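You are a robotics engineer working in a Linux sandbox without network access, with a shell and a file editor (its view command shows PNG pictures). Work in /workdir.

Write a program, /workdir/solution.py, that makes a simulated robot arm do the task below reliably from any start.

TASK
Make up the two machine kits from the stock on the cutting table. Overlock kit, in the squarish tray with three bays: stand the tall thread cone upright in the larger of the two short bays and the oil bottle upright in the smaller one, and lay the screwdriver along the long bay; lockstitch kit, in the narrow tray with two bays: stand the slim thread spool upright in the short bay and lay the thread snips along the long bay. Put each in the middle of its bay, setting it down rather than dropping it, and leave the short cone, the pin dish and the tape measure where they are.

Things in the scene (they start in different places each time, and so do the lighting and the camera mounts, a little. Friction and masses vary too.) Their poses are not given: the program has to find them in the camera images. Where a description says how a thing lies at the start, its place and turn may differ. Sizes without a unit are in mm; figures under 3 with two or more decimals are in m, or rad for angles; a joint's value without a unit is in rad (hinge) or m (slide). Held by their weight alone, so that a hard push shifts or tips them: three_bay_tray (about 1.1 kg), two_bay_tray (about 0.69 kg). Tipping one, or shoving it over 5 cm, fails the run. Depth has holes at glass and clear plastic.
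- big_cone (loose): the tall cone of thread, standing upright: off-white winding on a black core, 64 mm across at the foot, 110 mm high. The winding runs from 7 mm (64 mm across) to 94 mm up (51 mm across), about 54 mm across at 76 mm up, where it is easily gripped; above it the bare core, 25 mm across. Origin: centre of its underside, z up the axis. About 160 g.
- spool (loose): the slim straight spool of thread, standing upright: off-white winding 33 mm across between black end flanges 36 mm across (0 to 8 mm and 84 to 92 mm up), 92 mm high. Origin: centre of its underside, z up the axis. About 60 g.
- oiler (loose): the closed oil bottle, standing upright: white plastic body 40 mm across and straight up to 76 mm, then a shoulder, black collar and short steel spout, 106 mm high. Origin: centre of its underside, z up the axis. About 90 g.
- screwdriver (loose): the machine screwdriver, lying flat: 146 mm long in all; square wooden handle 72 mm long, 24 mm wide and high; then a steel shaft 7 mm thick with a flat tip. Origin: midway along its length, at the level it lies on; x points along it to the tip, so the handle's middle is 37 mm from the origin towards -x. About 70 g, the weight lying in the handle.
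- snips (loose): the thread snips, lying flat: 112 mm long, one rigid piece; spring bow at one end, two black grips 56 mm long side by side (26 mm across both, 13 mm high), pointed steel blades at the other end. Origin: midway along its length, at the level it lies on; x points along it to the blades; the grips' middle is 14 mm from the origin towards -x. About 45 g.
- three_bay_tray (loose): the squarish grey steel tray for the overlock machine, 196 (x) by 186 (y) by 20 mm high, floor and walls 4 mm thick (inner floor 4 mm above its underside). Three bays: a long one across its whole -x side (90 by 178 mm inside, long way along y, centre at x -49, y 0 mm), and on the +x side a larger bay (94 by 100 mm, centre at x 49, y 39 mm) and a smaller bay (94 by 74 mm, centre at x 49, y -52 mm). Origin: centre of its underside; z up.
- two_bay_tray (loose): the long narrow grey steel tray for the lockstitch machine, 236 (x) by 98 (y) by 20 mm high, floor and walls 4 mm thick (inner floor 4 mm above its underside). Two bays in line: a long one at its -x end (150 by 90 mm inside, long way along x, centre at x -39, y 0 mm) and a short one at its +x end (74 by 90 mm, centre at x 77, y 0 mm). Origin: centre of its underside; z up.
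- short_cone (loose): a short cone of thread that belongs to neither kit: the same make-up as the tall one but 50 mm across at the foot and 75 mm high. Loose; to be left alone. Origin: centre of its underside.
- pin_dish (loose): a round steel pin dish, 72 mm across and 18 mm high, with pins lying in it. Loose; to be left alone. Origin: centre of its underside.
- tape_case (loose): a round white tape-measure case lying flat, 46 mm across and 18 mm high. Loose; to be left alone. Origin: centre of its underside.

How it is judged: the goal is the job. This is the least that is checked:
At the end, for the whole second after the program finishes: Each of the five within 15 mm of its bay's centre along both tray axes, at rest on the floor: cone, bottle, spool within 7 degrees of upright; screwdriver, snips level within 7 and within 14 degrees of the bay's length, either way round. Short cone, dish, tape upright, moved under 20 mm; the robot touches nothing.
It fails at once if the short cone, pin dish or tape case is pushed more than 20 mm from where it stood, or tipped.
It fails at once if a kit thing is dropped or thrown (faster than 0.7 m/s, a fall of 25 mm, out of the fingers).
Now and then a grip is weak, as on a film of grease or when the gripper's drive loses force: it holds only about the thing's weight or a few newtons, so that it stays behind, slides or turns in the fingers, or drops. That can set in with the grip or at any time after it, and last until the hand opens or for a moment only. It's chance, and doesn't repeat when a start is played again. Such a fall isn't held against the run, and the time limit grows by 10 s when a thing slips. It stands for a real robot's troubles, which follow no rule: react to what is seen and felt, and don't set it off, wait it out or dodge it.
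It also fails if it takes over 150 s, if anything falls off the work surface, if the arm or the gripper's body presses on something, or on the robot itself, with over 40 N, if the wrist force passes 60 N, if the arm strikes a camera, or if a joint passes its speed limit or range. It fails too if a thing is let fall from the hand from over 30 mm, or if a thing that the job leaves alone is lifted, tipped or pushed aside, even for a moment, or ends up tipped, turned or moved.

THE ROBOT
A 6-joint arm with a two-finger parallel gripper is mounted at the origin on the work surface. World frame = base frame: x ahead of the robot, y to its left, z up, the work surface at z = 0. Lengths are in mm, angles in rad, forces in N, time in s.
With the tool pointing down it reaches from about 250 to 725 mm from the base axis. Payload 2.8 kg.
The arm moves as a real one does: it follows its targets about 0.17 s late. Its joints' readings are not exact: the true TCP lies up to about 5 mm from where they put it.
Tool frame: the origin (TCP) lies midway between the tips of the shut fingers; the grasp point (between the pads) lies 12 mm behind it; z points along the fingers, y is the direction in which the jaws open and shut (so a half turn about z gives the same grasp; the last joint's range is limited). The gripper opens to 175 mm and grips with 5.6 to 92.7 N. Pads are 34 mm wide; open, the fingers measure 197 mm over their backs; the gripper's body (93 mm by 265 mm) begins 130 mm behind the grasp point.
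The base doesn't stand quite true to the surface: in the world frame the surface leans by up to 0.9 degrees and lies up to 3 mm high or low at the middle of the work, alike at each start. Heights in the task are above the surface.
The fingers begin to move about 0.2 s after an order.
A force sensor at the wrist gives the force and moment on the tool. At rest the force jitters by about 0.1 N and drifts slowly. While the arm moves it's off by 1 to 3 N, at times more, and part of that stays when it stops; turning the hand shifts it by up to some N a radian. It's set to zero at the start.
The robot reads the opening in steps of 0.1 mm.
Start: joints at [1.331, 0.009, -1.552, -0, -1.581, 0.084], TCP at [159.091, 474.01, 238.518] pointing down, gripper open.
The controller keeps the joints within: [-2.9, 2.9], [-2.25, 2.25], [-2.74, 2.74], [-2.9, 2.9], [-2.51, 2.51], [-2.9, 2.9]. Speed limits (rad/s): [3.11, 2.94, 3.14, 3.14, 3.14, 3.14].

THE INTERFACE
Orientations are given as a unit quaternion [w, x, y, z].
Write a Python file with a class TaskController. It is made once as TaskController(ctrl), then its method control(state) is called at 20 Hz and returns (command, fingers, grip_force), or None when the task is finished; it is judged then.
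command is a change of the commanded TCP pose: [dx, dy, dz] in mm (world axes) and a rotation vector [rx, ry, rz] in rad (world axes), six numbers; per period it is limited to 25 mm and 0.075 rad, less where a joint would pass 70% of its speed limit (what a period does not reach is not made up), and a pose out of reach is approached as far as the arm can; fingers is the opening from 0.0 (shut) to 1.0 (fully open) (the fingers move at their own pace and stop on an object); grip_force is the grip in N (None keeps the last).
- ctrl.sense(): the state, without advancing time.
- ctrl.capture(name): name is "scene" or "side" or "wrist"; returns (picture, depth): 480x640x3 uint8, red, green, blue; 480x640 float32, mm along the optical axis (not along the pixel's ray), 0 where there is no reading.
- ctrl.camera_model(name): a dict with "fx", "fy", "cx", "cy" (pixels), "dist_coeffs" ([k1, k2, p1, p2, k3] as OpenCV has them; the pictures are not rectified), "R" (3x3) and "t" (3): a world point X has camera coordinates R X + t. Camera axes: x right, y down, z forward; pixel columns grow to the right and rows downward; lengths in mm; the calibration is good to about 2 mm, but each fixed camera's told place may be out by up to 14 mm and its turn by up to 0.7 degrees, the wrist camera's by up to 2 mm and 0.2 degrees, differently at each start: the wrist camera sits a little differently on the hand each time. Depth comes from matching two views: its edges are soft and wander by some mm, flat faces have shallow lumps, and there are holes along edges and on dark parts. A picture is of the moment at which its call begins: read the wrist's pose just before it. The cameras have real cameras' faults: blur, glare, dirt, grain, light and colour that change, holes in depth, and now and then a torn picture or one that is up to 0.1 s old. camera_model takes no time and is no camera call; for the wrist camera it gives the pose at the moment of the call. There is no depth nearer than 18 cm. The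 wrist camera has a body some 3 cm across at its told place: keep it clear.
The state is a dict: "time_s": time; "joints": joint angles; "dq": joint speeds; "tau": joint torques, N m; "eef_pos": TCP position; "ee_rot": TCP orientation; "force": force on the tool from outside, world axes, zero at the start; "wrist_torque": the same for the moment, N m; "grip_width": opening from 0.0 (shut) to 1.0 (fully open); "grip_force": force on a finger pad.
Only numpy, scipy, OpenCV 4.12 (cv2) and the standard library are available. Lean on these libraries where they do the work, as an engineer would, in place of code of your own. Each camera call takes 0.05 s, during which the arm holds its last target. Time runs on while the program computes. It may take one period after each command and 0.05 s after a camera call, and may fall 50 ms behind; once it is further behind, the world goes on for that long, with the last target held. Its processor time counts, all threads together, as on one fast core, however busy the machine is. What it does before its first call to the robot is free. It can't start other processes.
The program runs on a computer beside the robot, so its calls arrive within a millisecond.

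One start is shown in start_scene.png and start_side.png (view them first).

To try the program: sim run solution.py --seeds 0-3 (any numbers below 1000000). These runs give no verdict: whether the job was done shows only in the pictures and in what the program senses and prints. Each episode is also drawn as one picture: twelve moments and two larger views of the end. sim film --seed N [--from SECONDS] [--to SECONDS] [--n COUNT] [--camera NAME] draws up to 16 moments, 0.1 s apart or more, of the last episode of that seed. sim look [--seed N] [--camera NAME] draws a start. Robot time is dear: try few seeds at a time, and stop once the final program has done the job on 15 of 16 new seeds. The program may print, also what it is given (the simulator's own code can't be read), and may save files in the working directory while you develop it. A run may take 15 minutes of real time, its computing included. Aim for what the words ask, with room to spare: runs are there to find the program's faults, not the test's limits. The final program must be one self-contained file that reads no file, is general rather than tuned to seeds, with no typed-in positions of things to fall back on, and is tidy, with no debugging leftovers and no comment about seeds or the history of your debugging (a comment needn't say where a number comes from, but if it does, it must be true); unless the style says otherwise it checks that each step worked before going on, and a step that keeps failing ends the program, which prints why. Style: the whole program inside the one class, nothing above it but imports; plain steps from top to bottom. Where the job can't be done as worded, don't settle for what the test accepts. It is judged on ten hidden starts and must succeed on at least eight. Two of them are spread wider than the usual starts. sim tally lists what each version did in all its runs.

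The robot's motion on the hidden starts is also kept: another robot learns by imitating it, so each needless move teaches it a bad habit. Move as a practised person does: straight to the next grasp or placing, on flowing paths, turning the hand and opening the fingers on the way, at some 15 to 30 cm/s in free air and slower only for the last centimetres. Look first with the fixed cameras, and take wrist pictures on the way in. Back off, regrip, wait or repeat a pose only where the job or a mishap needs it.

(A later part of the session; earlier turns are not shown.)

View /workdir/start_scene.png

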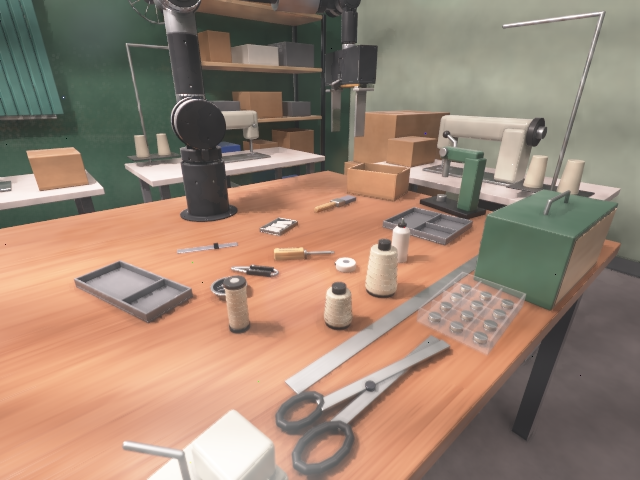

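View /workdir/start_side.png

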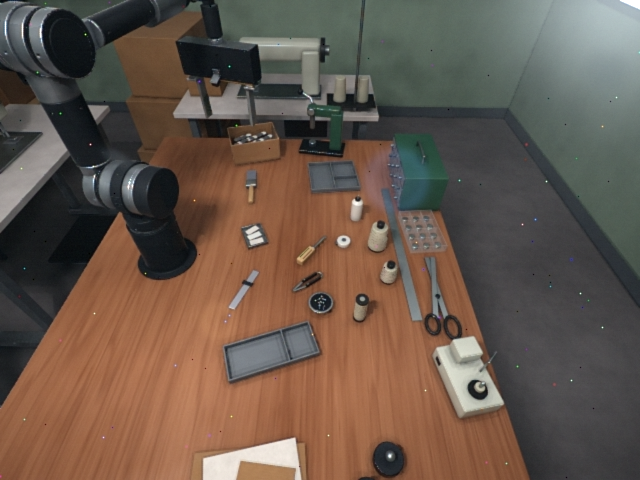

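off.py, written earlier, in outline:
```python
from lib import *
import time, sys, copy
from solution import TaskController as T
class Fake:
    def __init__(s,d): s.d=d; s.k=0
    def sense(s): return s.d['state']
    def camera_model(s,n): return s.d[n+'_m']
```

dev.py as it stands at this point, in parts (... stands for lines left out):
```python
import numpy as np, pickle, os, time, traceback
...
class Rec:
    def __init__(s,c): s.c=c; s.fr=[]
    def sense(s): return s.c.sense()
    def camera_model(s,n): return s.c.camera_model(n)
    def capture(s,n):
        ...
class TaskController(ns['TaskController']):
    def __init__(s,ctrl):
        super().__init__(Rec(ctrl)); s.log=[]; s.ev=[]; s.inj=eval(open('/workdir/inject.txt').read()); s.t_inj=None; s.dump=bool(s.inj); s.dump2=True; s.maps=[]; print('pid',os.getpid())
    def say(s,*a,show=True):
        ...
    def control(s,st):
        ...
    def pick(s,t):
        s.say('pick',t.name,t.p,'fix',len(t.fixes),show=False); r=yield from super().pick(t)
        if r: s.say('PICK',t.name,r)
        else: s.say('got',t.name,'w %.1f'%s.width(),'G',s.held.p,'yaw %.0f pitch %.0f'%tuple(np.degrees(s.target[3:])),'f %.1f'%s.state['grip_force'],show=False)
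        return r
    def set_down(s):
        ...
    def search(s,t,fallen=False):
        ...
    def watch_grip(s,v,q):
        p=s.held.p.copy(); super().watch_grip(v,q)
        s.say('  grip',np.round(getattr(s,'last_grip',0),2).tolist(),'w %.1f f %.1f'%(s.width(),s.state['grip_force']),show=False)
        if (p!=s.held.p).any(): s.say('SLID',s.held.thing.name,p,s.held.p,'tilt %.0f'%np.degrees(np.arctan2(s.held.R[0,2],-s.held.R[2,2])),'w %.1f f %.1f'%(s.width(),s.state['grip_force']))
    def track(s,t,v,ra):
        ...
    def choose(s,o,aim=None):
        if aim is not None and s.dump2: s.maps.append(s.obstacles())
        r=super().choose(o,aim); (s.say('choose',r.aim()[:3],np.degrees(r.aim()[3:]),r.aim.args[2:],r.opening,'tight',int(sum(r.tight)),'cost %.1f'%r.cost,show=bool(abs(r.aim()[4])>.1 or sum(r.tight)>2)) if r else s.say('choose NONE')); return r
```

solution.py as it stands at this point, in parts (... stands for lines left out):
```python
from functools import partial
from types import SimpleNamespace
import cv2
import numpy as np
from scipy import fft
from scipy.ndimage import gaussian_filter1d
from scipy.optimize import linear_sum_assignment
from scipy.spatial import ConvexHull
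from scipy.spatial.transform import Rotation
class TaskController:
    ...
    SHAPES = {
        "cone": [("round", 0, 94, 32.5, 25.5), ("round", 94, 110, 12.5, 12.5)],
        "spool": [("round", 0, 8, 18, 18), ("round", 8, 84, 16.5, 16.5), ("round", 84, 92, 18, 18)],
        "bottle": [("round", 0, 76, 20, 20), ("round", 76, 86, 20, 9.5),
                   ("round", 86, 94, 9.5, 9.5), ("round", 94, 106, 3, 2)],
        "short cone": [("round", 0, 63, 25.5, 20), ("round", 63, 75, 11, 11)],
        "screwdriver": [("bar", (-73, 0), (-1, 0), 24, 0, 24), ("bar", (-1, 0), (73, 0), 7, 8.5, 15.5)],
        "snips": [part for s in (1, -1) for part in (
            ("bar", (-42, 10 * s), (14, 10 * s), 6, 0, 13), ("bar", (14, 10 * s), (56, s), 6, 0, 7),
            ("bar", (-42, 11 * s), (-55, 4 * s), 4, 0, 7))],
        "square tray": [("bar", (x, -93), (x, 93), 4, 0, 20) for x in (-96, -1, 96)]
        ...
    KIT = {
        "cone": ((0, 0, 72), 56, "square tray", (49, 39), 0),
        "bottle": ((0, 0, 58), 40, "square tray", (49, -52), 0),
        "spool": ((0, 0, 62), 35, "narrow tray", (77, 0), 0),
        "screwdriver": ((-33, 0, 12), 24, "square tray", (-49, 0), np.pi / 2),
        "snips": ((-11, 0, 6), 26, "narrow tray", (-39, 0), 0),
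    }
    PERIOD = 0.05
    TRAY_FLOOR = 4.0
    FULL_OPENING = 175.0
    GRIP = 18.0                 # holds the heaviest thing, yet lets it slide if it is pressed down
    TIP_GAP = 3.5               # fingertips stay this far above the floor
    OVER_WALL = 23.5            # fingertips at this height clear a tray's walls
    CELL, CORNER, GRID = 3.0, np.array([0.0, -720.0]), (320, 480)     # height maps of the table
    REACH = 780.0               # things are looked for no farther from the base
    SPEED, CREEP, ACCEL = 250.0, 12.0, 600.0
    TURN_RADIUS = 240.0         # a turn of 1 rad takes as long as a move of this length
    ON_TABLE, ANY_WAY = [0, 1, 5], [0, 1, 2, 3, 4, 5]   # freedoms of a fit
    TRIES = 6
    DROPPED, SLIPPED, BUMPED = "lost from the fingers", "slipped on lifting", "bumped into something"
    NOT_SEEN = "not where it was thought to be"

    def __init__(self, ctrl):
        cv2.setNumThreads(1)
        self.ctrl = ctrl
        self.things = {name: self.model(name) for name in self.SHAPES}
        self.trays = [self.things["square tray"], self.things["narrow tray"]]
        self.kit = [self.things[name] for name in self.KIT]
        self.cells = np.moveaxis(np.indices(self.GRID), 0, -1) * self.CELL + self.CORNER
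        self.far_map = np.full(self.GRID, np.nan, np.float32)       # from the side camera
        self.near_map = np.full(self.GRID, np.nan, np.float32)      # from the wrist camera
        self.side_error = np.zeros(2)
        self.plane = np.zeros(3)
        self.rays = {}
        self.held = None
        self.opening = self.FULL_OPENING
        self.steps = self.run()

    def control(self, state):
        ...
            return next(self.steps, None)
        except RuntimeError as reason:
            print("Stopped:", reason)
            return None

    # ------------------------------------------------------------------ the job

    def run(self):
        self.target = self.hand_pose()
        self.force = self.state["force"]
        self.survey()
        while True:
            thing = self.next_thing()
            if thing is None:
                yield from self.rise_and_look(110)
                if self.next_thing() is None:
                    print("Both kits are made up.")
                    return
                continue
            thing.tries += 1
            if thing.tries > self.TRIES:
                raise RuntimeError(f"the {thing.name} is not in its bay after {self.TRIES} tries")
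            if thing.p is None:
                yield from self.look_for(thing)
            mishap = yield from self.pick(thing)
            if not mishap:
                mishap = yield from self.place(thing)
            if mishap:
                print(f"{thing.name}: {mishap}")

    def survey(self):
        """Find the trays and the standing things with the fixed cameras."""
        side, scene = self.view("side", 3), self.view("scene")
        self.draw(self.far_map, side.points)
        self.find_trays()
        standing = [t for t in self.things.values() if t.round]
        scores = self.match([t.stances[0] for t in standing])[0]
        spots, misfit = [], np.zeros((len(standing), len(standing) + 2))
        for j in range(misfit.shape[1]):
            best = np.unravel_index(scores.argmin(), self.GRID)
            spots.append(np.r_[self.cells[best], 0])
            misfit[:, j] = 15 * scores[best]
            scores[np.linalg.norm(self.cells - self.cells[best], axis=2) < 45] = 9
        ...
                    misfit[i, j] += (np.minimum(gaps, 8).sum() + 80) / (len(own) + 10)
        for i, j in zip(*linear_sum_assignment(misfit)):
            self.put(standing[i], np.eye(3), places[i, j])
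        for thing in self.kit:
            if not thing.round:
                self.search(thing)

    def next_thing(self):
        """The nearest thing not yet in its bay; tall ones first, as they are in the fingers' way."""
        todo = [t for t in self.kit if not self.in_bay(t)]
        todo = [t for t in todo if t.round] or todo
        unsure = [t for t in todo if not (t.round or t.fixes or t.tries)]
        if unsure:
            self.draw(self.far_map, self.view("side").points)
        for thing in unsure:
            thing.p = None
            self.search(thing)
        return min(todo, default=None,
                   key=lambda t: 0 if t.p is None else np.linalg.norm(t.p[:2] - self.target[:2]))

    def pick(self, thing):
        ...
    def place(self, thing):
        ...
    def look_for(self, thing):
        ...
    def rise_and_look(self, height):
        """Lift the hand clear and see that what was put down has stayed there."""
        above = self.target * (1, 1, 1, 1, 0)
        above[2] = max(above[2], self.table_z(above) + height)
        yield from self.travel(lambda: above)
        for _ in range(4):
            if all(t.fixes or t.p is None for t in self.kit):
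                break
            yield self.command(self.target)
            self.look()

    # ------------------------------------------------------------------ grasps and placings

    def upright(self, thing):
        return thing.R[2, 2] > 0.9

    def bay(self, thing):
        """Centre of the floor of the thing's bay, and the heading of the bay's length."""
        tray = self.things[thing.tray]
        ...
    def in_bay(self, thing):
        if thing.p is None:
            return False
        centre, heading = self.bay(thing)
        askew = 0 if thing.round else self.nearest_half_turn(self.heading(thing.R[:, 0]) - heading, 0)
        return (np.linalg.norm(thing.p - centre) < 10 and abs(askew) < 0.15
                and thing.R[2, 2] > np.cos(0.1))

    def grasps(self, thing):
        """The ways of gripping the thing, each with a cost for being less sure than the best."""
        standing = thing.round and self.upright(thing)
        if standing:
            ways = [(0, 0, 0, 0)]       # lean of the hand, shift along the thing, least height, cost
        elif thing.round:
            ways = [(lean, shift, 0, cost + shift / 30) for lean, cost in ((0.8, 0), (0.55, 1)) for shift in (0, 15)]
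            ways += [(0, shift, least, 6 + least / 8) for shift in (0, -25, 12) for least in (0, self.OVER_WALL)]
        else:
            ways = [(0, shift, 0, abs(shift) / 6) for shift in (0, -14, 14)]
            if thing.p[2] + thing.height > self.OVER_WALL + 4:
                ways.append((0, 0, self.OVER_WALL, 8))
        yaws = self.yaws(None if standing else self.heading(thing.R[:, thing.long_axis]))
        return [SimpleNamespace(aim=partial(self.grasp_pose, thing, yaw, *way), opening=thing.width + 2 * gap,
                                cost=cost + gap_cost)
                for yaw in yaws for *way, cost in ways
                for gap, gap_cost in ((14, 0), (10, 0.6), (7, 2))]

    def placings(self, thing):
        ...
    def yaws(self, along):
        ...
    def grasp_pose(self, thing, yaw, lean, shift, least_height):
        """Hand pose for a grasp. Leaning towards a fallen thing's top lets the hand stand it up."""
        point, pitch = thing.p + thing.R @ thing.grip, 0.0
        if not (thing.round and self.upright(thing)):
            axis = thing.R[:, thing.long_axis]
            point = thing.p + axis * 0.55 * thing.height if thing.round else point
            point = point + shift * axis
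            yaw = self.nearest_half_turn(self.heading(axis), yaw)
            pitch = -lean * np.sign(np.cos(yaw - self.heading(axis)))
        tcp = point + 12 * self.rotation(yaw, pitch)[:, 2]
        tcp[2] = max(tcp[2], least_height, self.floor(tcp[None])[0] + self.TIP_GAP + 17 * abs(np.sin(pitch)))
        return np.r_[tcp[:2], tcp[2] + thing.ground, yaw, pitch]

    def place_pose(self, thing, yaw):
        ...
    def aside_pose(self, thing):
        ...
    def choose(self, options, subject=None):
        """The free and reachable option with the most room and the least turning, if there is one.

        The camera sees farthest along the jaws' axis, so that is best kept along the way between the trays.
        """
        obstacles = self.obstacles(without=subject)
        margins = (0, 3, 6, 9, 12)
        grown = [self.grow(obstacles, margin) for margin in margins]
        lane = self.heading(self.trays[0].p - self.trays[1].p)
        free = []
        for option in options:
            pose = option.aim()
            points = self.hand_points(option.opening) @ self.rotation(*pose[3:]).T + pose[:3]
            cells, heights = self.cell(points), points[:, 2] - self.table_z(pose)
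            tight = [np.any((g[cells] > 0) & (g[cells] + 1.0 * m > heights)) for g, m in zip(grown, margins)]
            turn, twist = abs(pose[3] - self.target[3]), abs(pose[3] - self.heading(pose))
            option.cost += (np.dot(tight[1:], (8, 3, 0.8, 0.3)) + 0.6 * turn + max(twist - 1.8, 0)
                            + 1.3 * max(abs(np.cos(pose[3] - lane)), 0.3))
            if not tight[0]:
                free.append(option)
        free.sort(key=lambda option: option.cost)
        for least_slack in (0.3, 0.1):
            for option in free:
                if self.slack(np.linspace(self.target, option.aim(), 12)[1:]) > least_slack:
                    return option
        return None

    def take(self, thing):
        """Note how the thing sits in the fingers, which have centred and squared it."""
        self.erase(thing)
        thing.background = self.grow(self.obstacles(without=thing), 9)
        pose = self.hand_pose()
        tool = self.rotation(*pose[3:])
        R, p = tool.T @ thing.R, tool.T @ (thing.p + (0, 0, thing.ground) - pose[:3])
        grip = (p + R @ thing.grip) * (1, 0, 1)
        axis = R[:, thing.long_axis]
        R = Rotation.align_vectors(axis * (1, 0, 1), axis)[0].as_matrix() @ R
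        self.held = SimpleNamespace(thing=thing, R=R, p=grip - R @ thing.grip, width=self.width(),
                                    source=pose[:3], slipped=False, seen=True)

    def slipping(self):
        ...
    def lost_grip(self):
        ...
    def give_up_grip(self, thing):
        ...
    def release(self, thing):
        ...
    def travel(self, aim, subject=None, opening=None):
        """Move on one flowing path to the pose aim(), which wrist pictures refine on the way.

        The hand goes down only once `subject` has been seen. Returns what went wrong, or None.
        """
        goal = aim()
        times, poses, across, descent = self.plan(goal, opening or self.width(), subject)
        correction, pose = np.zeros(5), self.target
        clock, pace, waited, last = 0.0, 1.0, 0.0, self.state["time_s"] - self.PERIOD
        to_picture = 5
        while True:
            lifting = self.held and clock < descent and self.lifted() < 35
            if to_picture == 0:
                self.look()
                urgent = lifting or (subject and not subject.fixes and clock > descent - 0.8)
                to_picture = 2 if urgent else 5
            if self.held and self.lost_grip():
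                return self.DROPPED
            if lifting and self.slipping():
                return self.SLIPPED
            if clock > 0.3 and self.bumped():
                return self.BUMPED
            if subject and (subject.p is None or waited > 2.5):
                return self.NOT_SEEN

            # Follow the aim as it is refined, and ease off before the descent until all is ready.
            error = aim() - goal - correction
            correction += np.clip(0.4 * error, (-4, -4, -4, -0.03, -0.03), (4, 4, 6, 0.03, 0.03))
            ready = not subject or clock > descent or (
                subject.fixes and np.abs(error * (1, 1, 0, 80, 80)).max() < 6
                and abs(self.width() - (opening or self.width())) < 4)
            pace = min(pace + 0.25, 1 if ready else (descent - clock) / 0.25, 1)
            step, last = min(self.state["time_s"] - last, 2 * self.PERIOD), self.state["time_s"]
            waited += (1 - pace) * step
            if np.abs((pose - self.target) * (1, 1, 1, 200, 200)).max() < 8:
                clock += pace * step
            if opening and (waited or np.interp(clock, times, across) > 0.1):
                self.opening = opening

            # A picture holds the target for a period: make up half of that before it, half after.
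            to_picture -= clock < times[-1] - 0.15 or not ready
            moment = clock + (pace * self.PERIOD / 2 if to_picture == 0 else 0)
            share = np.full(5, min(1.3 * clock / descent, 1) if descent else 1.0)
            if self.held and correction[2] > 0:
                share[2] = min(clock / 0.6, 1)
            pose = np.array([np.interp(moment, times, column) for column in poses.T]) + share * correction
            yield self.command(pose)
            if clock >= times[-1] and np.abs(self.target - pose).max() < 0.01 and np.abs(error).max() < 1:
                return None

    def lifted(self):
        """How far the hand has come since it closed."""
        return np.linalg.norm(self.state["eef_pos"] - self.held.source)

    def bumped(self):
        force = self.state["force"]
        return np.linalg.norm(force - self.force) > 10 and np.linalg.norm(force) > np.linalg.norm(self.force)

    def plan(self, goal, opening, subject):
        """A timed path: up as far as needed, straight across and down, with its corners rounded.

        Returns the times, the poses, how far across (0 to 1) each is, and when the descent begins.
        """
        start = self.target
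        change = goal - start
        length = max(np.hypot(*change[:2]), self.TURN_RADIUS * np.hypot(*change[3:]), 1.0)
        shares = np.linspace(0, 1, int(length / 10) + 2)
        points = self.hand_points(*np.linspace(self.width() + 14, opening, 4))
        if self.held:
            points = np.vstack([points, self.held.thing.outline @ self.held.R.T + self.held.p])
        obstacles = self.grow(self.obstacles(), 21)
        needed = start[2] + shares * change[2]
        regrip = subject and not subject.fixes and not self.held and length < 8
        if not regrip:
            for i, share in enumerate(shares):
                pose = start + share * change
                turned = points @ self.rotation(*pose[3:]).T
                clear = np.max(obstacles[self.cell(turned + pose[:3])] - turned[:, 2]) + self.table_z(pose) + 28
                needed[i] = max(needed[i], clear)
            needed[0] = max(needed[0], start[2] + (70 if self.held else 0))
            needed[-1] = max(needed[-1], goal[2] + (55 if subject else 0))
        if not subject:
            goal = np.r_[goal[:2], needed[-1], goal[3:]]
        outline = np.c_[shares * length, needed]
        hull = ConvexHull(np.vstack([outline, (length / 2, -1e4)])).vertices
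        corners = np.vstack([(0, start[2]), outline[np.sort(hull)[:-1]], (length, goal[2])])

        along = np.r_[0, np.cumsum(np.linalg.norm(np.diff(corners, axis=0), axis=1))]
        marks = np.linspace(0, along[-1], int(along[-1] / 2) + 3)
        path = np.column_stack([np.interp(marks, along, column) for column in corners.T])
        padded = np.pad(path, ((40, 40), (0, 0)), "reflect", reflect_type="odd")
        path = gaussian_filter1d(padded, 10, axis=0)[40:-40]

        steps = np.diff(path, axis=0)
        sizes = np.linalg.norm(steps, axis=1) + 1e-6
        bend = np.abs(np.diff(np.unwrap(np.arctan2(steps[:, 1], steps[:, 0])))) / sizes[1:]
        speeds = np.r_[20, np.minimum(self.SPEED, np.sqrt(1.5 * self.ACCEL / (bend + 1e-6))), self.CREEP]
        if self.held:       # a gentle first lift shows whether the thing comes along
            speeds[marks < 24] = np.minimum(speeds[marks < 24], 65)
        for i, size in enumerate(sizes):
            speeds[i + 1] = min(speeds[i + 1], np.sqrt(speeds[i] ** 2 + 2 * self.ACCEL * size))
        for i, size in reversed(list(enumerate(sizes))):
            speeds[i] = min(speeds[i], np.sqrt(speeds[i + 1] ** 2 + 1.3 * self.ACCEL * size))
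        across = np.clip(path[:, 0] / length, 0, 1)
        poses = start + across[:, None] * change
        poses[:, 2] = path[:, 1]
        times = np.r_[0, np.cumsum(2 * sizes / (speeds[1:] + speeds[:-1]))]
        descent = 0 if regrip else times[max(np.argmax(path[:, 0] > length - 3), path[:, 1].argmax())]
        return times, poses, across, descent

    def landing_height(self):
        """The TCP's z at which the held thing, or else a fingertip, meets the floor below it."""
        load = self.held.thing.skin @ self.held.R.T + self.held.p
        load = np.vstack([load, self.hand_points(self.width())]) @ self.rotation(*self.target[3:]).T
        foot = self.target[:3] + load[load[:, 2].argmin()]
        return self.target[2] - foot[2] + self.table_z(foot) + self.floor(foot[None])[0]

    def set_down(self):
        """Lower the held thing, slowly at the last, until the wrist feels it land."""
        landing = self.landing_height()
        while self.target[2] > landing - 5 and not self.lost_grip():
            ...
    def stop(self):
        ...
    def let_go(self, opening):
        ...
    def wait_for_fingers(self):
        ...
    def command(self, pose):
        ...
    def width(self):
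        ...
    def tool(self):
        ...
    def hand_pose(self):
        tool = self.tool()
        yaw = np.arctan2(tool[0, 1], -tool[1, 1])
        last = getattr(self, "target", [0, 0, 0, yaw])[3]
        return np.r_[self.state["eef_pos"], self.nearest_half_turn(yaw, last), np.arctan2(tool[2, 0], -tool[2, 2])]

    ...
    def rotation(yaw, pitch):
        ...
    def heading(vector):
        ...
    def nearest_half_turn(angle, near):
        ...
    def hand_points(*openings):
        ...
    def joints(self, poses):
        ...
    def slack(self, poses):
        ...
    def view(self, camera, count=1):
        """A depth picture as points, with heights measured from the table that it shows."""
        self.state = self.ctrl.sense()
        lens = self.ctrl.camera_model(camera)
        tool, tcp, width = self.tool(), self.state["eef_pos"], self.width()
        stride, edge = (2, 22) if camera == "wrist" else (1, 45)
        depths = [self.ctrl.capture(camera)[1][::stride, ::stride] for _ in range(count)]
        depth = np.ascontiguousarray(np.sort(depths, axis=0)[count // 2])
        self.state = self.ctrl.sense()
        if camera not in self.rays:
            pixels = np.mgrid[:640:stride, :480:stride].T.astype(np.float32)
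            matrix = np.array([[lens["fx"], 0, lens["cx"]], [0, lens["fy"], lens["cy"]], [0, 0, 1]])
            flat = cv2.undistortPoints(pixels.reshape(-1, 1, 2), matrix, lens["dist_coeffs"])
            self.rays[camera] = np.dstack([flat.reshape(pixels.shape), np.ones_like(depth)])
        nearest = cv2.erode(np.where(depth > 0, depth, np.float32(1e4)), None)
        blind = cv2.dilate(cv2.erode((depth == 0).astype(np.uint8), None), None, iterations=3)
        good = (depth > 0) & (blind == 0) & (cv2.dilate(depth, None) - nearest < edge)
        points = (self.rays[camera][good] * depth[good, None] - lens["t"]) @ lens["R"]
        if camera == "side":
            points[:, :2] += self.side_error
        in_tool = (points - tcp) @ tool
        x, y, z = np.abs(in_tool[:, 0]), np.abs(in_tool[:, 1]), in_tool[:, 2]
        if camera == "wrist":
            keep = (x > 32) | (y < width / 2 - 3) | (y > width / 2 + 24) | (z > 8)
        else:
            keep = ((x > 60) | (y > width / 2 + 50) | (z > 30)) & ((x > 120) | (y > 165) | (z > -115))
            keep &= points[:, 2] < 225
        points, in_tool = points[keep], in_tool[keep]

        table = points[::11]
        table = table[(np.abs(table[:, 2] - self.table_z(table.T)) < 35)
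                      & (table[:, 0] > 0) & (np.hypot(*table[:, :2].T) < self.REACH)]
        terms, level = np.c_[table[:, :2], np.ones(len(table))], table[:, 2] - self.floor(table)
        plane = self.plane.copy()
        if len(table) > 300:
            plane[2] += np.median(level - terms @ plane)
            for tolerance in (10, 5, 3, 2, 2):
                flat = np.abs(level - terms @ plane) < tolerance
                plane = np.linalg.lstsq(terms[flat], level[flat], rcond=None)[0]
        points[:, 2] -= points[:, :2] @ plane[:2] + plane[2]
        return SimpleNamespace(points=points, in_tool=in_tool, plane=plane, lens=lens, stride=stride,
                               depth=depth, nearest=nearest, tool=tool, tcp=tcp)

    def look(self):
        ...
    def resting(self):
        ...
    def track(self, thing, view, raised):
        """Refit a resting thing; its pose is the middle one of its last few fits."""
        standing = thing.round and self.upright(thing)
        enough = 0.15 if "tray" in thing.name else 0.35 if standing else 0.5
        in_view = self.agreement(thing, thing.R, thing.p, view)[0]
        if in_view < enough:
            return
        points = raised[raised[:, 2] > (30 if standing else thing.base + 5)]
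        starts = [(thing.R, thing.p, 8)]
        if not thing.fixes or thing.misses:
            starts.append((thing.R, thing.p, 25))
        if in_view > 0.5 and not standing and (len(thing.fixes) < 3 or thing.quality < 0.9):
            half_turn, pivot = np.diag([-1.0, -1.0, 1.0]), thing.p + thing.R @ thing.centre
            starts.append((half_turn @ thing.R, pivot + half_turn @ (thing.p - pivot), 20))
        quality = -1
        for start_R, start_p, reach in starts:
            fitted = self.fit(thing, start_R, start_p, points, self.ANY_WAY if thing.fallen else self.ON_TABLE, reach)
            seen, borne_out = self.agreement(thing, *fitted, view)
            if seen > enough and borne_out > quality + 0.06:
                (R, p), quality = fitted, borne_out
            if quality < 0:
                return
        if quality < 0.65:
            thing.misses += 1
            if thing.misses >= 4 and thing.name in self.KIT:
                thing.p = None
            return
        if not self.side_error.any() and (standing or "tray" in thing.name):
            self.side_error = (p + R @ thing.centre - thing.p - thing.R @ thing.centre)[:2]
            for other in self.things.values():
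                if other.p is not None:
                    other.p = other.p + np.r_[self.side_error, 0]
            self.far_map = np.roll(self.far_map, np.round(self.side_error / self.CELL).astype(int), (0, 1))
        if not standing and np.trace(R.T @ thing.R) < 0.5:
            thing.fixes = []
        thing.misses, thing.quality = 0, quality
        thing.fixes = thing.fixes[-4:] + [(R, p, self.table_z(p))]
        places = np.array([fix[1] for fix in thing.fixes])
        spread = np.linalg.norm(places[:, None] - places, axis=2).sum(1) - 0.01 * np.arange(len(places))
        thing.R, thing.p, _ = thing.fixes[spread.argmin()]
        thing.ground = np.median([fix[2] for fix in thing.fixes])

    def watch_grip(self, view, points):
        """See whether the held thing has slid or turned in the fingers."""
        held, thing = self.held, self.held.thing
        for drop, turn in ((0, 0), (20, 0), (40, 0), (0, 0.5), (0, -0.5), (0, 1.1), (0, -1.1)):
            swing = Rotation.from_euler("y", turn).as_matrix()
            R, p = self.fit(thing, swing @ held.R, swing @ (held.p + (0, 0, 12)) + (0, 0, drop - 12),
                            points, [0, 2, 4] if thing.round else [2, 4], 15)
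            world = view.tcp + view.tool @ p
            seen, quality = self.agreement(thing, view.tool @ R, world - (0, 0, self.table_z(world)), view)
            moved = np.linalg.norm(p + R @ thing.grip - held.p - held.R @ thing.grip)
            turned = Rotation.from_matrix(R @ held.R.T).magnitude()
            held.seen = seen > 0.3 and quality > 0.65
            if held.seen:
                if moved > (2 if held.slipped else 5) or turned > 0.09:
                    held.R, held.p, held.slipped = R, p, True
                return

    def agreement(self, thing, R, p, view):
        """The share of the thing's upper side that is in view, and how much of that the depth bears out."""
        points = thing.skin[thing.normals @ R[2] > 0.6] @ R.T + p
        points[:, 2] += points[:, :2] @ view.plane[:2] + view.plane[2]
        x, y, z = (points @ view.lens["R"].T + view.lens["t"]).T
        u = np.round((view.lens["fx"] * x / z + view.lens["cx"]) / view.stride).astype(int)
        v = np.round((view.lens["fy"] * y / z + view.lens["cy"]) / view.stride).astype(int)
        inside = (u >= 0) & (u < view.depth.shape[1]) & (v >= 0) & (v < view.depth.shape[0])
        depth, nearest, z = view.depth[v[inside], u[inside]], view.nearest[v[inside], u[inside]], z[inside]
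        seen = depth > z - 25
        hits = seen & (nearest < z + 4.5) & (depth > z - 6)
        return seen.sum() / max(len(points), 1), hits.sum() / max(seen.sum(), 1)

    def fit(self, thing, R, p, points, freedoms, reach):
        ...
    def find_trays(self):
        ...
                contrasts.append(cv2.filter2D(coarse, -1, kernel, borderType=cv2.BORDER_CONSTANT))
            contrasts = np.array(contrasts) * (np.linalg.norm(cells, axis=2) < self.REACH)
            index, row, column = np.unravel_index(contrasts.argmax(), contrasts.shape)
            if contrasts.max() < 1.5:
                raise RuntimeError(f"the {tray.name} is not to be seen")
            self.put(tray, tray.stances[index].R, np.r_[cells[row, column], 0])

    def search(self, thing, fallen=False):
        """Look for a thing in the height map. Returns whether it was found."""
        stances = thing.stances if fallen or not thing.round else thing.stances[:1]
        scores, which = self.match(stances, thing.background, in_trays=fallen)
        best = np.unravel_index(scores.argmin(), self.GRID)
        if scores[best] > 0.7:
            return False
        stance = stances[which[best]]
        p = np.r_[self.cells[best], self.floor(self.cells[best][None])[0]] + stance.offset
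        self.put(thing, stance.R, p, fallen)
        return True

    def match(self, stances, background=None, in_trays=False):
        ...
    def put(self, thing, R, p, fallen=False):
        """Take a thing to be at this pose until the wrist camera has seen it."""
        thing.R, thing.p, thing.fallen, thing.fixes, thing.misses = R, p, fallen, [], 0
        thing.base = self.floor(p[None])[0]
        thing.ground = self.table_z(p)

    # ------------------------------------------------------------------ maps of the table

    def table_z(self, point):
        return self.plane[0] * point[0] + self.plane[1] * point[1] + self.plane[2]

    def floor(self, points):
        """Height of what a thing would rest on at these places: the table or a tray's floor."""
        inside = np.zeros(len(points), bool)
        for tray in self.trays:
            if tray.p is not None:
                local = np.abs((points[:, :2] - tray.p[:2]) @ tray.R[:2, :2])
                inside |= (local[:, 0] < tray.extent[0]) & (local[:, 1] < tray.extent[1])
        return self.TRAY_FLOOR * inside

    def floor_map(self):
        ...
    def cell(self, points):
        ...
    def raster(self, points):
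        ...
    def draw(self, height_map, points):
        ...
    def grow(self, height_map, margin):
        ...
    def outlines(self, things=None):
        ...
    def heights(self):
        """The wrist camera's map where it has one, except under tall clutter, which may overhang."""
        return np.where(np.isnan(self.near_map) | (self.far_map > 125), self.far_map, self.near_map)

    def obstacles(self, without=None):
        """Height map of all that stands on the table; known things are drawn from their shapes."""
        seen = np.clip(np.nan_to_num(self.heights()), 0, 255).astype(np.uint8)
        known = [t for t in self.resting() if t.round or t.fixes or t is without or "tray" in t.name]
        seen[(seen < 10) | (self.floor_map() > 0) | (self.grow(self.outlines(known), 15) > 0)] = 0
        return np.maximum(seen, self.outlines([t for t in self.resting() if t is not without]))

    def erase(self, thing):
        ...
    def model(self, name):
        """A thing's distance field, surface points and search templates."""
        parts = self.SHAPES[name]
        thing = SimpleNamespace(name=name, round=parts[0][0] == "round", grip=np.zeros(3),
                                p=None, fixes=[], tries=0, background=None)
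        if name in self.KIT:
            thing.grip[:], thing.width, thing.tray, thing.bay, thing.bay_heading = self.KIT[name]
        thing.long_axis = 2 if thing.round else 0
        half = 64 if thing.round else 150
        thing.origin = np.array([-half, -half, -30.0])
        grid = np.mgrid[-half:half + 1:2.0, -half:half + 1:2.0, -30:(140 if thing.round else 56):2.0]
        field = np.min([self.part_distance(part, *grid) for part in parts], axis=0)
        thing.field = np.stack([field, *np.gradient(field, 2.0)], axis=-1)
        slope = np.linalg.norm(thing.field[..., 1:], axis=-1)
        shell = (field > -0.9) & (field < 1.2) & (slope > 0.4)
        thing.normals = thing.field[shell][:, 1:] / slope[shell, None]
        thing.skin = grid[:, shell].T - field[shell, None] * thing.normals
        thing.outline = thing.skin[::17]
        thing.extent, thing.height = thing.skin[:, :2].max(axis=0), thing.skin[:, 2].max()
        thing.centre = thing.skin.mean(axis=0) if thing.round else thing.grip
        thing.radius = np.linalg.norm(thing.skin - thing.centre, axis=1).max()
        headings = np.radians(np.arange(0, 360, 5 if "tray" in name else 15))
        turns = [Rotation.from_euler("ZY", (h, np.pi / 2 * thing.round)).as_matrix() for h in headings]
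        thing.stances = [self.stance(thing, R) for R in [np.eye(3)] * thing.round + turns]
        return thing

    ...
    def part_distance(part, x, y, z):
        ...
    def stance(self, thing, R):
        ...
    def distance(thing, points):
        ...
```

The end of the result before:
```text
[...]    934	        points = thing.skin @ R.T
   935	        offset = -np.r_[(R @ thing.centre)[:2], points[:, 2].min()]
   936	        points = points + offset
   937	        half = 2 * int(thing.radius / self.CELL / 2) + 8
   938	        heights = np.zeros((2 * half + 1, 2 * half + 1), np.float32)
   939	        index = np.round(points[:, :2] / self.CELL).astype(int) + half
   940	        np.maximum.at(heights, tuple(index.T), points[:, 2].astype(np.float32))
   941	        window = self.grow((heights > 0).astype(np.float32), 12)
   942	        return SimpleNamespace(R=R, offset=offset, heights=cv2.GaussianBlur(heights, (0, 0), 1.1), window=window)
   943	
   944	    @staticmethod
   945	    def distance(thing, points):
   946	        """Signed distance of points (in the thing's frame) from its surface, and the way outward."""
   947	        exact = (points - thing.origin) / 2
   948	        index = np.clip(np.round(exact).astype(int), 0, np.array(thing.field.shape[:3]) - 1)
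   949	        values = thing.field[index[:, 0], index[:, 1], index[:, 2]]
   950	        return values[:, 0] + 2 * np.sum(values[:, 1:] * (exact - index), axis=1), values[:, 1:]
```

```bash
cd /workdir; python3 - <<'E'
s=open('solution.py').read()
def sub(a,b,new):
    global s
    i=s.index(a); j=s.index(b,i); s=s[:i]+new+s[j:]
def rep(a,b):
    global s
    assert a in s,a
    s=s.replace(a,b)

rep('''        self.side_error = np.zeros(2)
        self.plane = np.zeros(3)
        self.rays = {}
        self.held = None
''','''        self.side_error = np.zeros(2)       # what the wrist camera shows the side camera to be out by
        self.plane = np.zeros(3)            # the table: z = plane . (x, y, 1)
        self.recent_planes = []
        self.rays = {}
        self.held = None                    # the thing in the fingers, with its pose in the tool frame
        self.state = None
        self.target = np.zeros(5)           # the commanded hand pose
        self.force = np.zeros(3)            # running mean of the wrist force
''')
sub("    def run(self):","    def next_thing",'''    def run(self):
        # 1. Look with the fixed cameras.
        self.target = self.hand_pose()
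        side, scene = self.view("side", 3), self.view("scene")
        self.draw(self.far_map, side.points)
        self.find_trays()
        self.find_standing_things(scene, side)
        self.search(self.things["screwdriver"])
        self.search(self.things["snips"])

        # 2. Pick and place until every thing is in its bay; a mishap just leaves it still to do.
        thing = self.next_thing()
        while thing:
            thing.tries += 1
            if thing.tries > self.TRIES:
                raise RuntimeError(f"the {thing.name} is not in its bay after {self.TRIES} tries")
            if thing.p is None:
                yield from self.look_for(thing)
            mishap = yield from self.pick(thing)
            if not mishap:
                mishap = yield from self.place(thing)
            if mishap:
                print(f"{thing.name}: {mishap}")

            # 3. After the last one, lift clear and make sure.
            if all(self.in_bay(t) for t in self.kit):
                yield from self.rise_and_look(110)
            thing = self.next_thing()
        print("Both kits are made up.")

''')
rep('''    def search(self, thing, fallen=False):''','''    def find_standing_things(self, scene, side):
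        """Take the likeliest spots in the height map, and tell the round things apart by their fit there."""
        standing = [t for t in self.things.values() if t.round]
        scores = self.match([t.stances[0] for t in standing])[0]
        misfit, places = np.zeros((len(standing), len(standing) + 2)), {}
        for j in range(misfit.shape[1]):
            best = np.unravel_index(scores.argmin(), self.GRID)
            spot, misfit[:, j] = self.cells[best], 15 * scores[best]
            scores[np.linalg.norm(self.cells - spot, axis=2) < 45] = 9
            for view in (scene, side):
                high = view.points[view.points[:, 2] > 35]
                high = high[np.linalg.norm(high[:, :2] - spot, axis=1) < 55]
                for i, thing in enumerate(standing):
                    _, places[i, j] = self.fit(thing, np.eye(3), np.r_[spot, 0], high, self.ON_TABLE, 25)
                    own = high[np.linalg.norm(high[:, :2] - places[i, j][:2], axis=1) < 36]
                    gaps = np.abs(self.distance(thing, own - places[i, j])[0])
                    misfit[i, j] += (np.minimum(gaps, 8).sum() + 80) / (len(own) + 10)
        for i, j in zip(*linear_sum_assignment(misfit)):
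            self.put(standing[i], np.eye(3), places[i, j])

    def search(self, thing, fallen=False):''')
rep("if not (t.round or t.fixes or t.tries)]\n        if unsure:","if not (t.round or t.sure or t.tries)]\n        if unsure:      # flat things may have been hidden behind the tall ones")
rep("if all(t.fixes or t.p is None for t in self.kit):","if all(t.sure or t.p is None or not self.nearby(t) for t in self.kit):")
rep("np.linalg.norm(thing.p - centre) < 10","np.linalg.norm(thing.p - centre) < 11")
rep("subject and not subject.fixes and clock","subject and not subject.sure and clock")
rep("subject.fixes and np.abs(error","subject.sure and np.abs(error")
rep("regrip = subject and not subject.fixes and not self.held and length < 8","regrip = subject and not subject.sure and not self.held and length < 8")
rep("if t.round or t.fixes or t is without or \"tray\" in t.name]","if t.round or t.sure or t.is_tray or t is without]")
rep("g[cells] + 1.0 * m > heights","g[cells] > heights - m")
rep('''        last = getattr(self, "target", [0, 0, 0, yaw])[3]
        return np.r_[self.state["eef_pos"], self.nearest_half_turn(yaw, last), np.arctan2(tool[2, 0], -tool[2, 2])]''',
'''        yaw = np.unwrap([self.target[3], yaw])[1]
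        return np.r_[self.state["eef_pos"], yaw, np.arctan2(tool[2, 0], -tool[2, 2])]''')

sub("    def plan(self","    def landing_height",'''    def plan(self, goal, opening, subject):
        """A timed path: up as far as needed, straight across and down, with its corners rounded.

        Returns the times, the poses, how far across (0 to 1) each is, and when the descent begins.
        """
        start, change = self.target, goal - self.target
        length = max(np.hypot(*change[:2]), self.TURN_RADIUS * np.hypot(*change[3:]), 1.0)
        shares = np.linspace(0, 1, int(length / 10) + 2)
        line = start + shares[:, None] * change
        heights = line[:, 2].copy()
        regrip = subject and not subject.sure and not self.held and length < 8      # the fingers are around it
        if not regrip:
            heights = np.maximum(heights, self.clear_heights(line, opening))
            heights[0] = max(heights[0], start[2] + (70 if self.held else 0))
            heights[-1] = max(heights[-1], goal[2] + (55 if subject else 0))

        # Seen from the side, the path is a string drawn taut over those heights.
        profile = np.c_[shares * length, heights]
        taut = np.sort(ConvexHull(np.vstack([profile, (length / 2, -1e4)])).vertices)[:-1]
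        corners = np.vstack([(0, start[2]), profile[taut], (length, goal[2] if subject else heights[-1])])
        along = np.r_[0, np.cumsum(np.linalg.norm(np.diff(corners, axis=0), axis=1))]
        marks = np.linspace(0, along[-1], int(along[-1] / 2) + 3)
        path = np.column_stack([np.interp(marks, along, column) for column in corners.T])
        path = gaussian_filter1d(np.pad(path, ((40, 40), (0, 0)), "reflect", reflect_type="odd"), 10, axis=0)[40:-40]

        times, across = self.timing(path), np.clip(path[:, 0] / length, 0, 1)
        poses = start + across[:, None] * change
        poses[:, 2] = path[:, 1]
        descent = 0 if regrip else times[max(np.argmax(path[:, 0] > length - 3), path[:, 1].argmax())]
        return times, poses, across, descent

    def clear_heights(self, poses, opening):
        """For each pose, the TCP's z at which the hand and its load pass well over everything."""
        points = self.hand_points(*np.linspace(self.width() + 14, opening, 4))
        if self.held:
            points = np.vstack([points, self.held.thing.outline @ self.held.R.T + self.held.p])
        obstacles = self.grow(self.obstacles(), 21)
        heights = []
        for pose in poses:
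            turned = points @ self.rotation(*pose[3:]).T
            heights.append(np.max(obstacles[self.cell(turned + pose[:3])] - turned[:, 2]) + self.table_z(pose) + 28)
        return heights

    def timing(self, path):
        """When each point of a path is reached: at full speed, but for bends and the two ends."""
        steps = np.diff(path, axis=0)
        sizes = np.linalg.norm(steps, axis=1) + 1e-6
        bend = np.abs(np.diff(np.unwrap(self.heading(steps.T)))) / sizes[1:]
        speeds = np.r_[20, np.minimum(self.SPEED, np.sqrt(1.5 * self.ACCEL / (bend + 1e-6))), self.CREEP]
        if self.held:       # a gentle first lift shows whether the thing comes along
            speeds[:12] = np.minimum(speeds[:12], 65)
        for i, size in enumerate(sizes):
            speeds[i + 1] = min(speeds[i + 1], np.sqrt(speeds[i] ** 2 + 2 * self.ACCEL * size))
        for i, size in reversed(list(enumerate(sizes))):
            speeds[i] = min(speeds[i], np.sqrt(speeds[i + 1] ** 2 + 1.3 * self.ACCEL * size))
        return np.r_[0, np.cumsum(2 * sizes / (speeds[1:] + speeds[:-1]))]

''')

sub("        table = points[::11]","    def watch_grip",'''        plane = self.fit_table(points[::11])
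        points[:, 2] -= self.table_z(points.T, plane)
        return SimpleNamespace(points=points, in_tool=in_tool, plane=plane, lens=lens, stride=stride,
                               depth=depth, nearest=nearest, tool=tool, tcp=tcp)

    def fit_table(self, points):
        """The plane of the table in these points, or the last one known if too little of it shows."""
        points = points[(np.abs(points[:, 2] - self.table_z(points.T)) < 35)
                        & (points[:, 0] > 0) & (np.hypot(*points[:, :2].T) < self.REACH)]
        if len(points) < 300:
            return self.plane
        terms, level = np.c_[points[:, :2], np.ones(len(points))], points[:, 2] - self.floor(points)
        plane = self.plane + (0, 0, np.median(level - terms @ self.plane))
        for tolerance in (10, 5, 3, 2, 2):
            flat = np.abs(level - terms @ plane) < tolerance
            plane = np.linalg.lstsq(terms[flat], level[flat], rcond=None)[0]
        return plane

    def look(self):
        """Take a wrist picture and bring the table, the map, the things and the grip up to date."""
        view = self.view("wrist")
        self.recent_planes = self.recent_planes[-2:] + [view.plane]     # the middle one, as a picture may be old
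        ranked = sorted(self.recent_planes, key=partial(self.table_z, view.tcp))
        self.plane = ranked[len(ranked) // 2]

        x, y, z = np.abs(view.in_tool[:, 0]), np.abs(view.in_tool[:, 1]), view.in_tool[:, 2]
        hand = (x < 35) & (y < 115) & (z < 10)
        if self.held:
            load = self.held.thing.outline @ self.held.R.T + self.held.p
            hand |= (x < np.abs(load[:, 0]).max() + 20) & (y < 45) & (z < load[:, 2].max() + 25)
        self.draw(self.near_map, view.points[~hand])

        loose = view.points[:, 2] > 5       # raised points, less those on the trays' walls
        for tray in self.trays:
            self.track(tray, view, view.points[loose])
            loose[loose] = self.distance(tray, (view.points[loose] - tray.p) @ tray.R)[0] > 7
        if self.held:
            self.watch_grip(view, view.in_tool[loose & (view.points[:, 2] > 9) & (y < 35)])
        for thing in self.resting():
            if not thing.is_tray:
                self.track(thing, view, view.points[loose])

    def resting(self):
        return [t for t in self.things.values() if t.p is not None and not (self.held and self.held.thing is t)]

    def nearby(self, thing):
        return np.linalg.norm(thing.p[:2] - self.state["eef_pos"][:2]) < 220

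    def track(self, thing, view, points):
        """Refit a resting thing. Its pose is the middle one of its last fits, and sure once two agree."""
        fix = self.refit(thing, view, points) if self.nearby(thing) or not thing.sure else None
        if fix is None:
            return
        if fix.quality < 0.65:
            thing.misses += 1
            if thing.misses >= 4 and thing.name in self.KIT:
                thing.p, thing.sure = None, False
            return
        if not self.side_error.any() and (thing.round or thing.is_tray):
            self.correct_side_camera((fix.p - thing.p)[:2])
        if not self.standing(thing) and np.trace(fix.R.T @ thing.R) < 0.5:      # it lies the other way round
            thing.fixes = []
        thing.fixes, thing.misses = thing.fixes[-4:] + [fix], 0
        places = np.array([f.p for f in thing.fixes])
        apart = np.linalg.norm(places[:, None] - places, axis=2)
        middle = np.argmin(apart.sum(axis=1) - 0.01 * np.arange(len(places)))
        thing.R, thing.p = thing.fixes[middle].R, thing.fixes[middle].p
        thing.ground = np.median([f.ground for f in thing.fixes])
        thing.sure = np.sum(apart[middle] < 5) >= 2

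    def refit(self, thing, view, points):
        """The best fit of a resting thing in this picture, or None if too little of it shows."""
        enough = 0.15 if thing.is_tray else 0.35 if self.standing(thing) else 0.5
        in_view = self.agreement(thing, thing.R, thing.p, view)[0]
        if in_view < enough:
            return None
        points = points[points[:, 2] > (30 if self.standing(thing) else thing.base + 5)]
        starts = [(thing.R, thing.p, 8), (thing.R, thing.p, 25)]
        if in_view > 0.5 and not self.standing(thing):
            half_turn, pivot = np.diag([-1.0, -1.0, 1.0]), thing.p + thing.R @ thing.centre
            starts.append((half_turn @ thing.R, pivot + half_turn @ (thing.p - pivot), 20))
        best = None
        for R, p, reach in starts:
            R, p = self.fit(thing, R, p, points, self.ANY_WAY if thing.fallen else self.ON_TABLE, reach)
            seen, quality = self.agreement(thing, R, p, view)
            if seen > enough and (best is None or quality > best.quality + 0.06):
                best = SimpleNamespace(R=R, p=p, quality=quality, ground=self.table_z(p))
            if best is None or best.quality > (0.8 if thing.round and thing.sure else 0.92):
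                break
        return best

    def correct_side_camera(self, error):
        """Shift all that the side camera has found by the error that the wrist camera reveals."""
        self.side_error = error
        for thing in self.resting():
            if not thing.fixes:
                thing.p = thing.p + np.r_[error, 0]
        self.far_map = np.roll(self.far_map, np.round(error / self.CELL).astype(int), (0, 1))

''')
rep("world - (0, 0, self.table_z(world)), view)","world - (0, 0, self.table_z(world, view.plane)), view)")
rep("points[:, 2] += points[:, :2] @ view.plane[:2] + view.plane[2]","points[:, 2] += self.table_z(points.T, view.plane)")
sub("    def table_z(","    def floor(",'''    def table_z(self, point, plane=None):
        plane = self.plane if plane is None else plane
        return plane[0] * point[0] + plane[1] * point[1] + plane[2]

''')
rep("thing.R, thing.p, thing.fallen, thing.fixes, thing.misses = R, p, fallen, [], 0","thing.R, thing.p, thing.fallen = R, p, fallen\n        thing.fixes, thing.misses, thing.sure = [], 0, False")
rep('''        return np.where(np.isnan(self.near_map) | (self.far_map > 125), self.far_map, self.near_map)''','''        tall = (self.far_map > 125).astype(np.float32)
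        overhang = tall * cv2.blur(tall, (5, 5)) > 0.15
        return np.where(np.isnan(self.near_map) | overhang, self.far_map, self.near_map)''')
rep('''"round", grip=np.zeros(3),
                                p=None, fixes=[], tries=0, background=None)''','''"round", is_tray="tray" in name,
                                grip=np.zeros(3), p=None, fixes=[], sure=False, tries=0, background=None)''')
rep('5 if "tray" in name else 15','5 if thing.is_tray else 15')
sub("    def upright(","    def bay(",'''    def standing(self, thing):
        return thing.round and thing.R[2, 2] > 0.9

''')
rep("standing = thing.round and self.upright(thing)\n        if standing:","if self.standing(thing):")
rep("None if standing else self.heading","None if self.standing(thing) else self.heading")
rep("if not (thing.round and self.upright(thing)):","if not self.standing(thing):")
rep('''        self.erase(thing)
        thing.background = self.grow(self.obstacles(without=thing), 9)
''','''        self.erase(thing)
        thing.background = self.grow(self.obstacles(without=thing), 9)      # not to be mistaken for it, should it fall
''')
rep('''        nearest = cv2.erode(np.where''','''
        # Leave out the soft edges of steps and of holes, and the robot's own hand.
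        nearest = cv2.erode(np.where''')
rep('''        points, in_tool = points[keep], in_tool[keep]

''','''        points, in_tool = points[keep], in_tool[keep]
''')
rep("    REACH = 780.0","    REACH = 780.0") 
rep("    SPEED, CREEP, ACCEL = 250.0, 12.0, 600.0\n","    SPEED, CREEP, ACCEL = 250.0, 12.0, 600.0    # in free air; onto a surface; mm/s^2\n")
rep("# freedoms of a fit","# freedoms of a fit: x, y, z and turns about them")
assert 'upright(' not in s
open('solution.py','w').write(s)
E
cat > dev.py <<'E'
import numpy as np, pickle, os, time, traceback
ns={}; exec(compile(open('/workdir/solution.py').read(),'solution.py','exec'),ns)
np.set_printoptions(precision=1,suppress=True,linewidth=200)
class Rec:
    def __init__(s,c): s.c=c; s.fr=[]
    def sense(s): return s.c.sense()
    def camera_model(s,n): return s.c.camera_model(n)
    def capture(s,n):
        m=s.c.camera_model(n); st=s.c.sense(); r=s.c.capture(n)
        if n=='wrist': s.fr.append((n,m,st,None,(r[1][::2,::2]*10).clip(0,65000).astype(np.uint16)))
        return r
class TaskController(ns['TaskController']):
    def __init__(s,ctrl):
        super().__init__(Rec(ctrl)); s.log=[]; s.ev=[]; s.inj=eval(open('/workdir/inject.txt').read()); s.force_aside=s.inj.pop('aside',0); s.t_inj=None; s.dump=bool(s.inj); print('pid',os.getpid())
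    def say(s,*a,show=True):
        l='%.2f '%s.state['time_s']+' '.join(str(x) for x in a); s.ev.append(l)
        if show: print(l)
    def control(s,st):
        try: r=super().control(st)
        except Exception: print(traceback.format_exc()); r=None
        if r is not None and s.held and s.held.thing.name in s.inj and s.t_inj is None:
            n=s.held.thing.name; d=s.inj[n]
            if (s.lifted()>d if d>0 else np.linalg.norm(st['eef_pos'][:2]-s.bay(s.held.thing)[0][:2])<-d): s.t_inj=st['time_s']; s.w_inj=s.width()+7; s.say('INJECT',n); s.inj.pop(n)
        if r is not None and s.t_inj is not None:
            if st['time_s']<s.t_inj+.3: r=(r[0],s.w_inj/175,r[2])
            else: s.t_inj=None
        s.log.append((st,s.target.copy(),s.opening,r))
        if s.dump and len(s.log)%20==0: pickle.dump((s.log[-200:],[],s.ev),open('/workdir/runs/p_%d_part.pkl'%os.getpid(),'wb'))
        if r is None:
            for t in s.kit:
                if t.p is not None: print('  ',t.name,(t.p-s.bay(t)[0])[:2],len(t.fixes),t.tries,end=';')
            pickle.dump((s.log,s.ctrl.fr[:330],s.ev),open('/workdir/runs/%d.pkl'%os.getpid(),'wb'))
        return r
    def grasps(s,t):
        o=super().grasps(t)
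        if s.force_aside and t.round and not s.standing(t): s.force_aside=0; o=[x for x in o if x.aim.args[2]==0]
        return o
    def pick(s,t):
        s.say('pick',t.name,t.p,'fix',len(t.fixes),show=False); r=yield from super().pick(t)
        if not r: s.say('got',t.name,'w %.1f'%s.width(),'G',s.held.p,'yaw %.0f pitch %.0f'%tuple(np.degrees(s.target[3:])),show=False)
        return r
    def set_down(s):
        z=s.target[2]; yield from super().set_down(); s.say('set down',s.held.thing.name,'by %.1f'%(z-s.target[2]),'dF',s.state['force']-s.force,show=False)
    def search(s,t,fallen=False):
        r=super().search(t,fallen); s.say('search',t.name,r,t.p,'up %.2f'%t.R[2,2] if r else '',show=fallen); return r
    def watch_grip(s,v,q):
        p=s.held.p.copy(); super().watch_grip(v,q)
        s.say('  grip seen',s.held.seen,'w %.1f f %.1f'%(s.width(),s.state['grip_force']),show=False)
        if (p!=s.held.p).any(): s.say('SLID',s.held.thing.name,p,s.held.p,'tilt %.0f'%np.degrees(np.arctan2(s.held.R[0,2],-s.held.R[2,2])),'w %.1f f %.1f'%(s.width(),s.state['grip_force']))
    def refit(s,t,v,ra):
        f=super().refit(t,v,ra)
        if f: s.say('    ',t.name,'q%.2f'%f.quality,f.p,'%.0f up%.2f g%.1f'%(np.degrees(s.heading(f.R[:,t.long_axis if not s.standing(t) else 0])),f.R[2,2],f.ground),show=False)
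        return f
    def choose(s,o,aim=None):
        r=super().choose(o,aim)
        s.say('choose',r.aim()[:3],np.degrees(r.aim()[3:]),r.aim.args[2:],r.opening,'cost %.1f'%r.cost,show=bool(abs(r.aim()[4])>.1 or r.cost>5)) if r else s.say('choose NONE')
        return r
E
cat > off2.py <<'E'
from off import *
import itertools, solution
L=solution.linear_sum_assignment
def spy(m):
    cs=sorted((sum(m[i,p[i]] for i in range(4)),p) for p in itertools.permutations(range(6),4)); print('margin %.2f'%(cs[1][0]-cs[0][0]),cs[0][1],cs[1][1],'to false %.2f'%(min(c for c,p in cs if max(p)>3)-cs[0][0])); return L(m)
solution.linear_sum_assignment=spy
for k in range(12):
    c=T(Fake(load(k))); c.control(c.ctrl.sense())
E
python3 off2.py; rm -f runs/*; echo "{'bottle':150,'screwdriver':-110,'snips':150,'aside':1}" > inject.txt; sim run dev.py --seeds 13-15 | grep -v peaksX
```

```text
margin 3.27 (0, 3, 2, 1) (0, 2, 3, 1) to false 8.30
margin 2.70 (0, 3, 2, 1) (0, 2, 3, 1) to false 7.87
margin 3.63 (0, 1, 2, 3) (0, 2, 1, 3) to false 8.89
margin 3.11 (0, 3, 1, 2) (0, 1, 3, 2) to false 8.27
margin 3.79 (3, 2, 0, 1) (3, 0, 2, 1) to false 6.21
margin 3.51 (2, 3, 1, 0) (2, 1, 3, 0) to false 8.81
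margin 2.80 (1, 3, 2, 0) (1, 2, 3, 0) to false 9.96
margin 3.28 (1, 3, 2, 0) (1, 2, 3, 0) to false 5.88
margin 3.61 (2, 3, 0, 1) (2, 0, 3, 1) to false 8.83
margin 4.30 (0, 2, 1, 3) (0, 1, 2, 3) to false 8.77
margin 3.47 (0, 3, 1, 2) (0, 1, 3, 2) to false 9.46
margin 3.91 (3, 2, 0, 1) (3, 0, 2, 1) to false 5.82
seed 13: ran (63.2 s, 1.4 s of it while the program computed)
  peaks (forces smoothed over 0.04 s; joint_speed as a share of its limit): {'wrist_N': 33.74, 'joint_speed': 0.49}
  printed:
    pid 20547
    5.64 INJECT bottle
    bottle: lost from the fingers
    7.49 search bottle True [522.  54.  20.] up 0.00
    7.82 search bottle True [464.8 -18.7  20. ] up 0.00
    8.14 search bottle True [516.  54.  20.] up 0.00
    8.14 choose [474.8  12.8   7.8] [45. -0.] (0, 0, 0) 68 cost 7.3
    10.14 choose NONE
    bottle: laid aside, to be gripped afresh
    13.99 choose [412.6 139.9  11. ] [108.1  31.5] (0.55, 0, 0) 68 cost 2.2
    16.04 choose [ 501.  -384.7   63.1] [ 32.9 -58.4] () 58 cost 1.5
    bottle: slipped on lifting
    17.19 choose [413.7 139.2  11.5] [108.   31.5] (0.55, 0, 0) 54 cost 5.3
    18.14 choose [ 500.7 -384.8   63. ] [ 32.4 -58. ] () 58 cost 1.5
    39.20 INJECT snips
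    39.50 SLID snips [10.5 -0.   4.5] [10.5 -0.  12.4] tilt -1 w 31.8 f 0.0
    snips: lost from the fingers
    41.25 search snips True [430.8 307.2   0. ] up 1.00
    41.58 search snips True [430.8 307.2   0. ] up 1.00
    51.22 INJECT screwdriver
    screwdriver: lost from the fingers
    53.17 search screwdriver True [ 405.5 -307.9    4. ] up 1.00
    53.50 search screwdriver True [ 405.5 -307.9    4. ] up 1.00
    53.50 choose [ 414.  -276.    28.9] [-105.    0.] (0, 0, 23.5) 52 cost 13.5
    screwdriver: not gripped as expected
    55.55 choose [ 414.1 -276.2   28.8] [-100.8    0. ] (0, 0, 23.5) 52 cost 13.4
    screwdriver: lost from the fingers
    57.65 choose [ 416.2 -277.9   12.7] [-100.8    0. ] (0, 0, 0) 38 cost 15.4
    Both kits are made up.
       cone [0.2 0.3] 5 1;   bottle [0.1 0.7] 5 4;   spool [-0.5  0.6] 5 1;   screwdriver [ 0.6 -0.6] 2 4;   snips [ 2.9 -0.2] 4 2;
seed 14: ran (59.4 s, 1.3 s of it while the program computed)
  peaks (forces smoothed over 0.04 s; joint_speed as a share of its limit): {'wrist_N': 20.55, 'joint_speed': 0.45}
  printed:
    pid 20548
    6.07 INJECT bottle
    6.37 SLID bottle [-0.4 -0.  47.1] [-1.5  0.  55.4] tilt 2 w 45.6 f 0.0
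    bottle: lost from the fingers
    7.57 search bottle True [ 704.8 -104.3   20. ] up 0.00
    7.90 search bottle True [ 713.8 -101.3   20. ] up 0.00
    8.22 search bottle True [ 716.8 -101.3   20. ] up 0.00
    8.22 choose [ 745.9 -151.7    8.9] [-60.   0.] (0, 0, 0) 68 cost 7.9
    10.74 choose NONE
    bottle: laid aside, to be gripped afresh
    14.69 choose [ 388.5 -208.2   19.3] [-119.4  -45.8] (0.8, 0, 0) 68 cost 1.1
    16.99 choose [ 628.8 -416.9   60.4] [-119.3   43.8] () 58 cost 1.1
    38.89 INJECT screwdriver
    screwdriver: lost from the fingers
    41.09 search screwdriver True [ 540. -414.    4.] up 1.00
    41.41 search screwdriver True [ 540. -345.    4.] up 1.00
    41.41 choose [ 540.  -378.    28.7] [90.  0.] (0, 0, 23.5) 52 cost 13.9
    50.00 INJECT snips
    snips: lost from the fingers
    52.00 search snips True [512.5 216.5   0. ] up 1.00
    52.32 search snips True [512.5 216.5   0. ] up 1.00
    Both kits are made up.
       cone [-0.4 -1.3] 5 1;   bottle [1.3 0.9] 5 3;   spool [-0.   2.6] 4 1;   screwdriver [-1.  -0.7] 2 2;   snips [0.9 1. ] 2 2;
seed 15: ran (31.36 s, 1.01 s of it while the program computed)
  peaks (forces smoothed over 0.04 s; joint_speed as a share of its limit): {'wrist_N': 33.06, 'joint_speed': 0.2}
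  printed:
    pid 20550
    6.06 INJECT bottle
    23.18 SLID snips [10.6 -0.   4.5] [ 9.9 -0.   8.2] tilt 6 w 25.8 f 17.9
    snips: slipped on lifting
    26.57 INJECT snips
    snips: lost from the fingers
    28.77 search snips True [ 403.6 -365.8    4. ] up 1.00
    29.10 search snips True [ 403.6 -365.8    4. ] up 1.00
    29.10 choose NONE
    snips: no room for the fingers
    29.61 choose NONE
    snips: no room for the fingers
    29.76 choose NONE
    snips: no room for the fingers
    29.91 choose NONE
    snips: no room for the fingers
    Stopped: the snips is not in its bay after 6 tries
       cone [0.8 5.3] 5 1;   bottle [5.3 3.9] 5 1;   spool [1.7 1.8] 5 1;   screwdriver [  52.3 -307.8] 5 0;   snips [ 2.1 11.8] 4 7;
seed 13 drawn, picture: /workdir/pics/film_41_13.png
seed 14 drawn, picture: /workdir/pics/film_41_14.png
seed 15 drawn, picture: /workdir/pics/film_41_15.png
3 run
```

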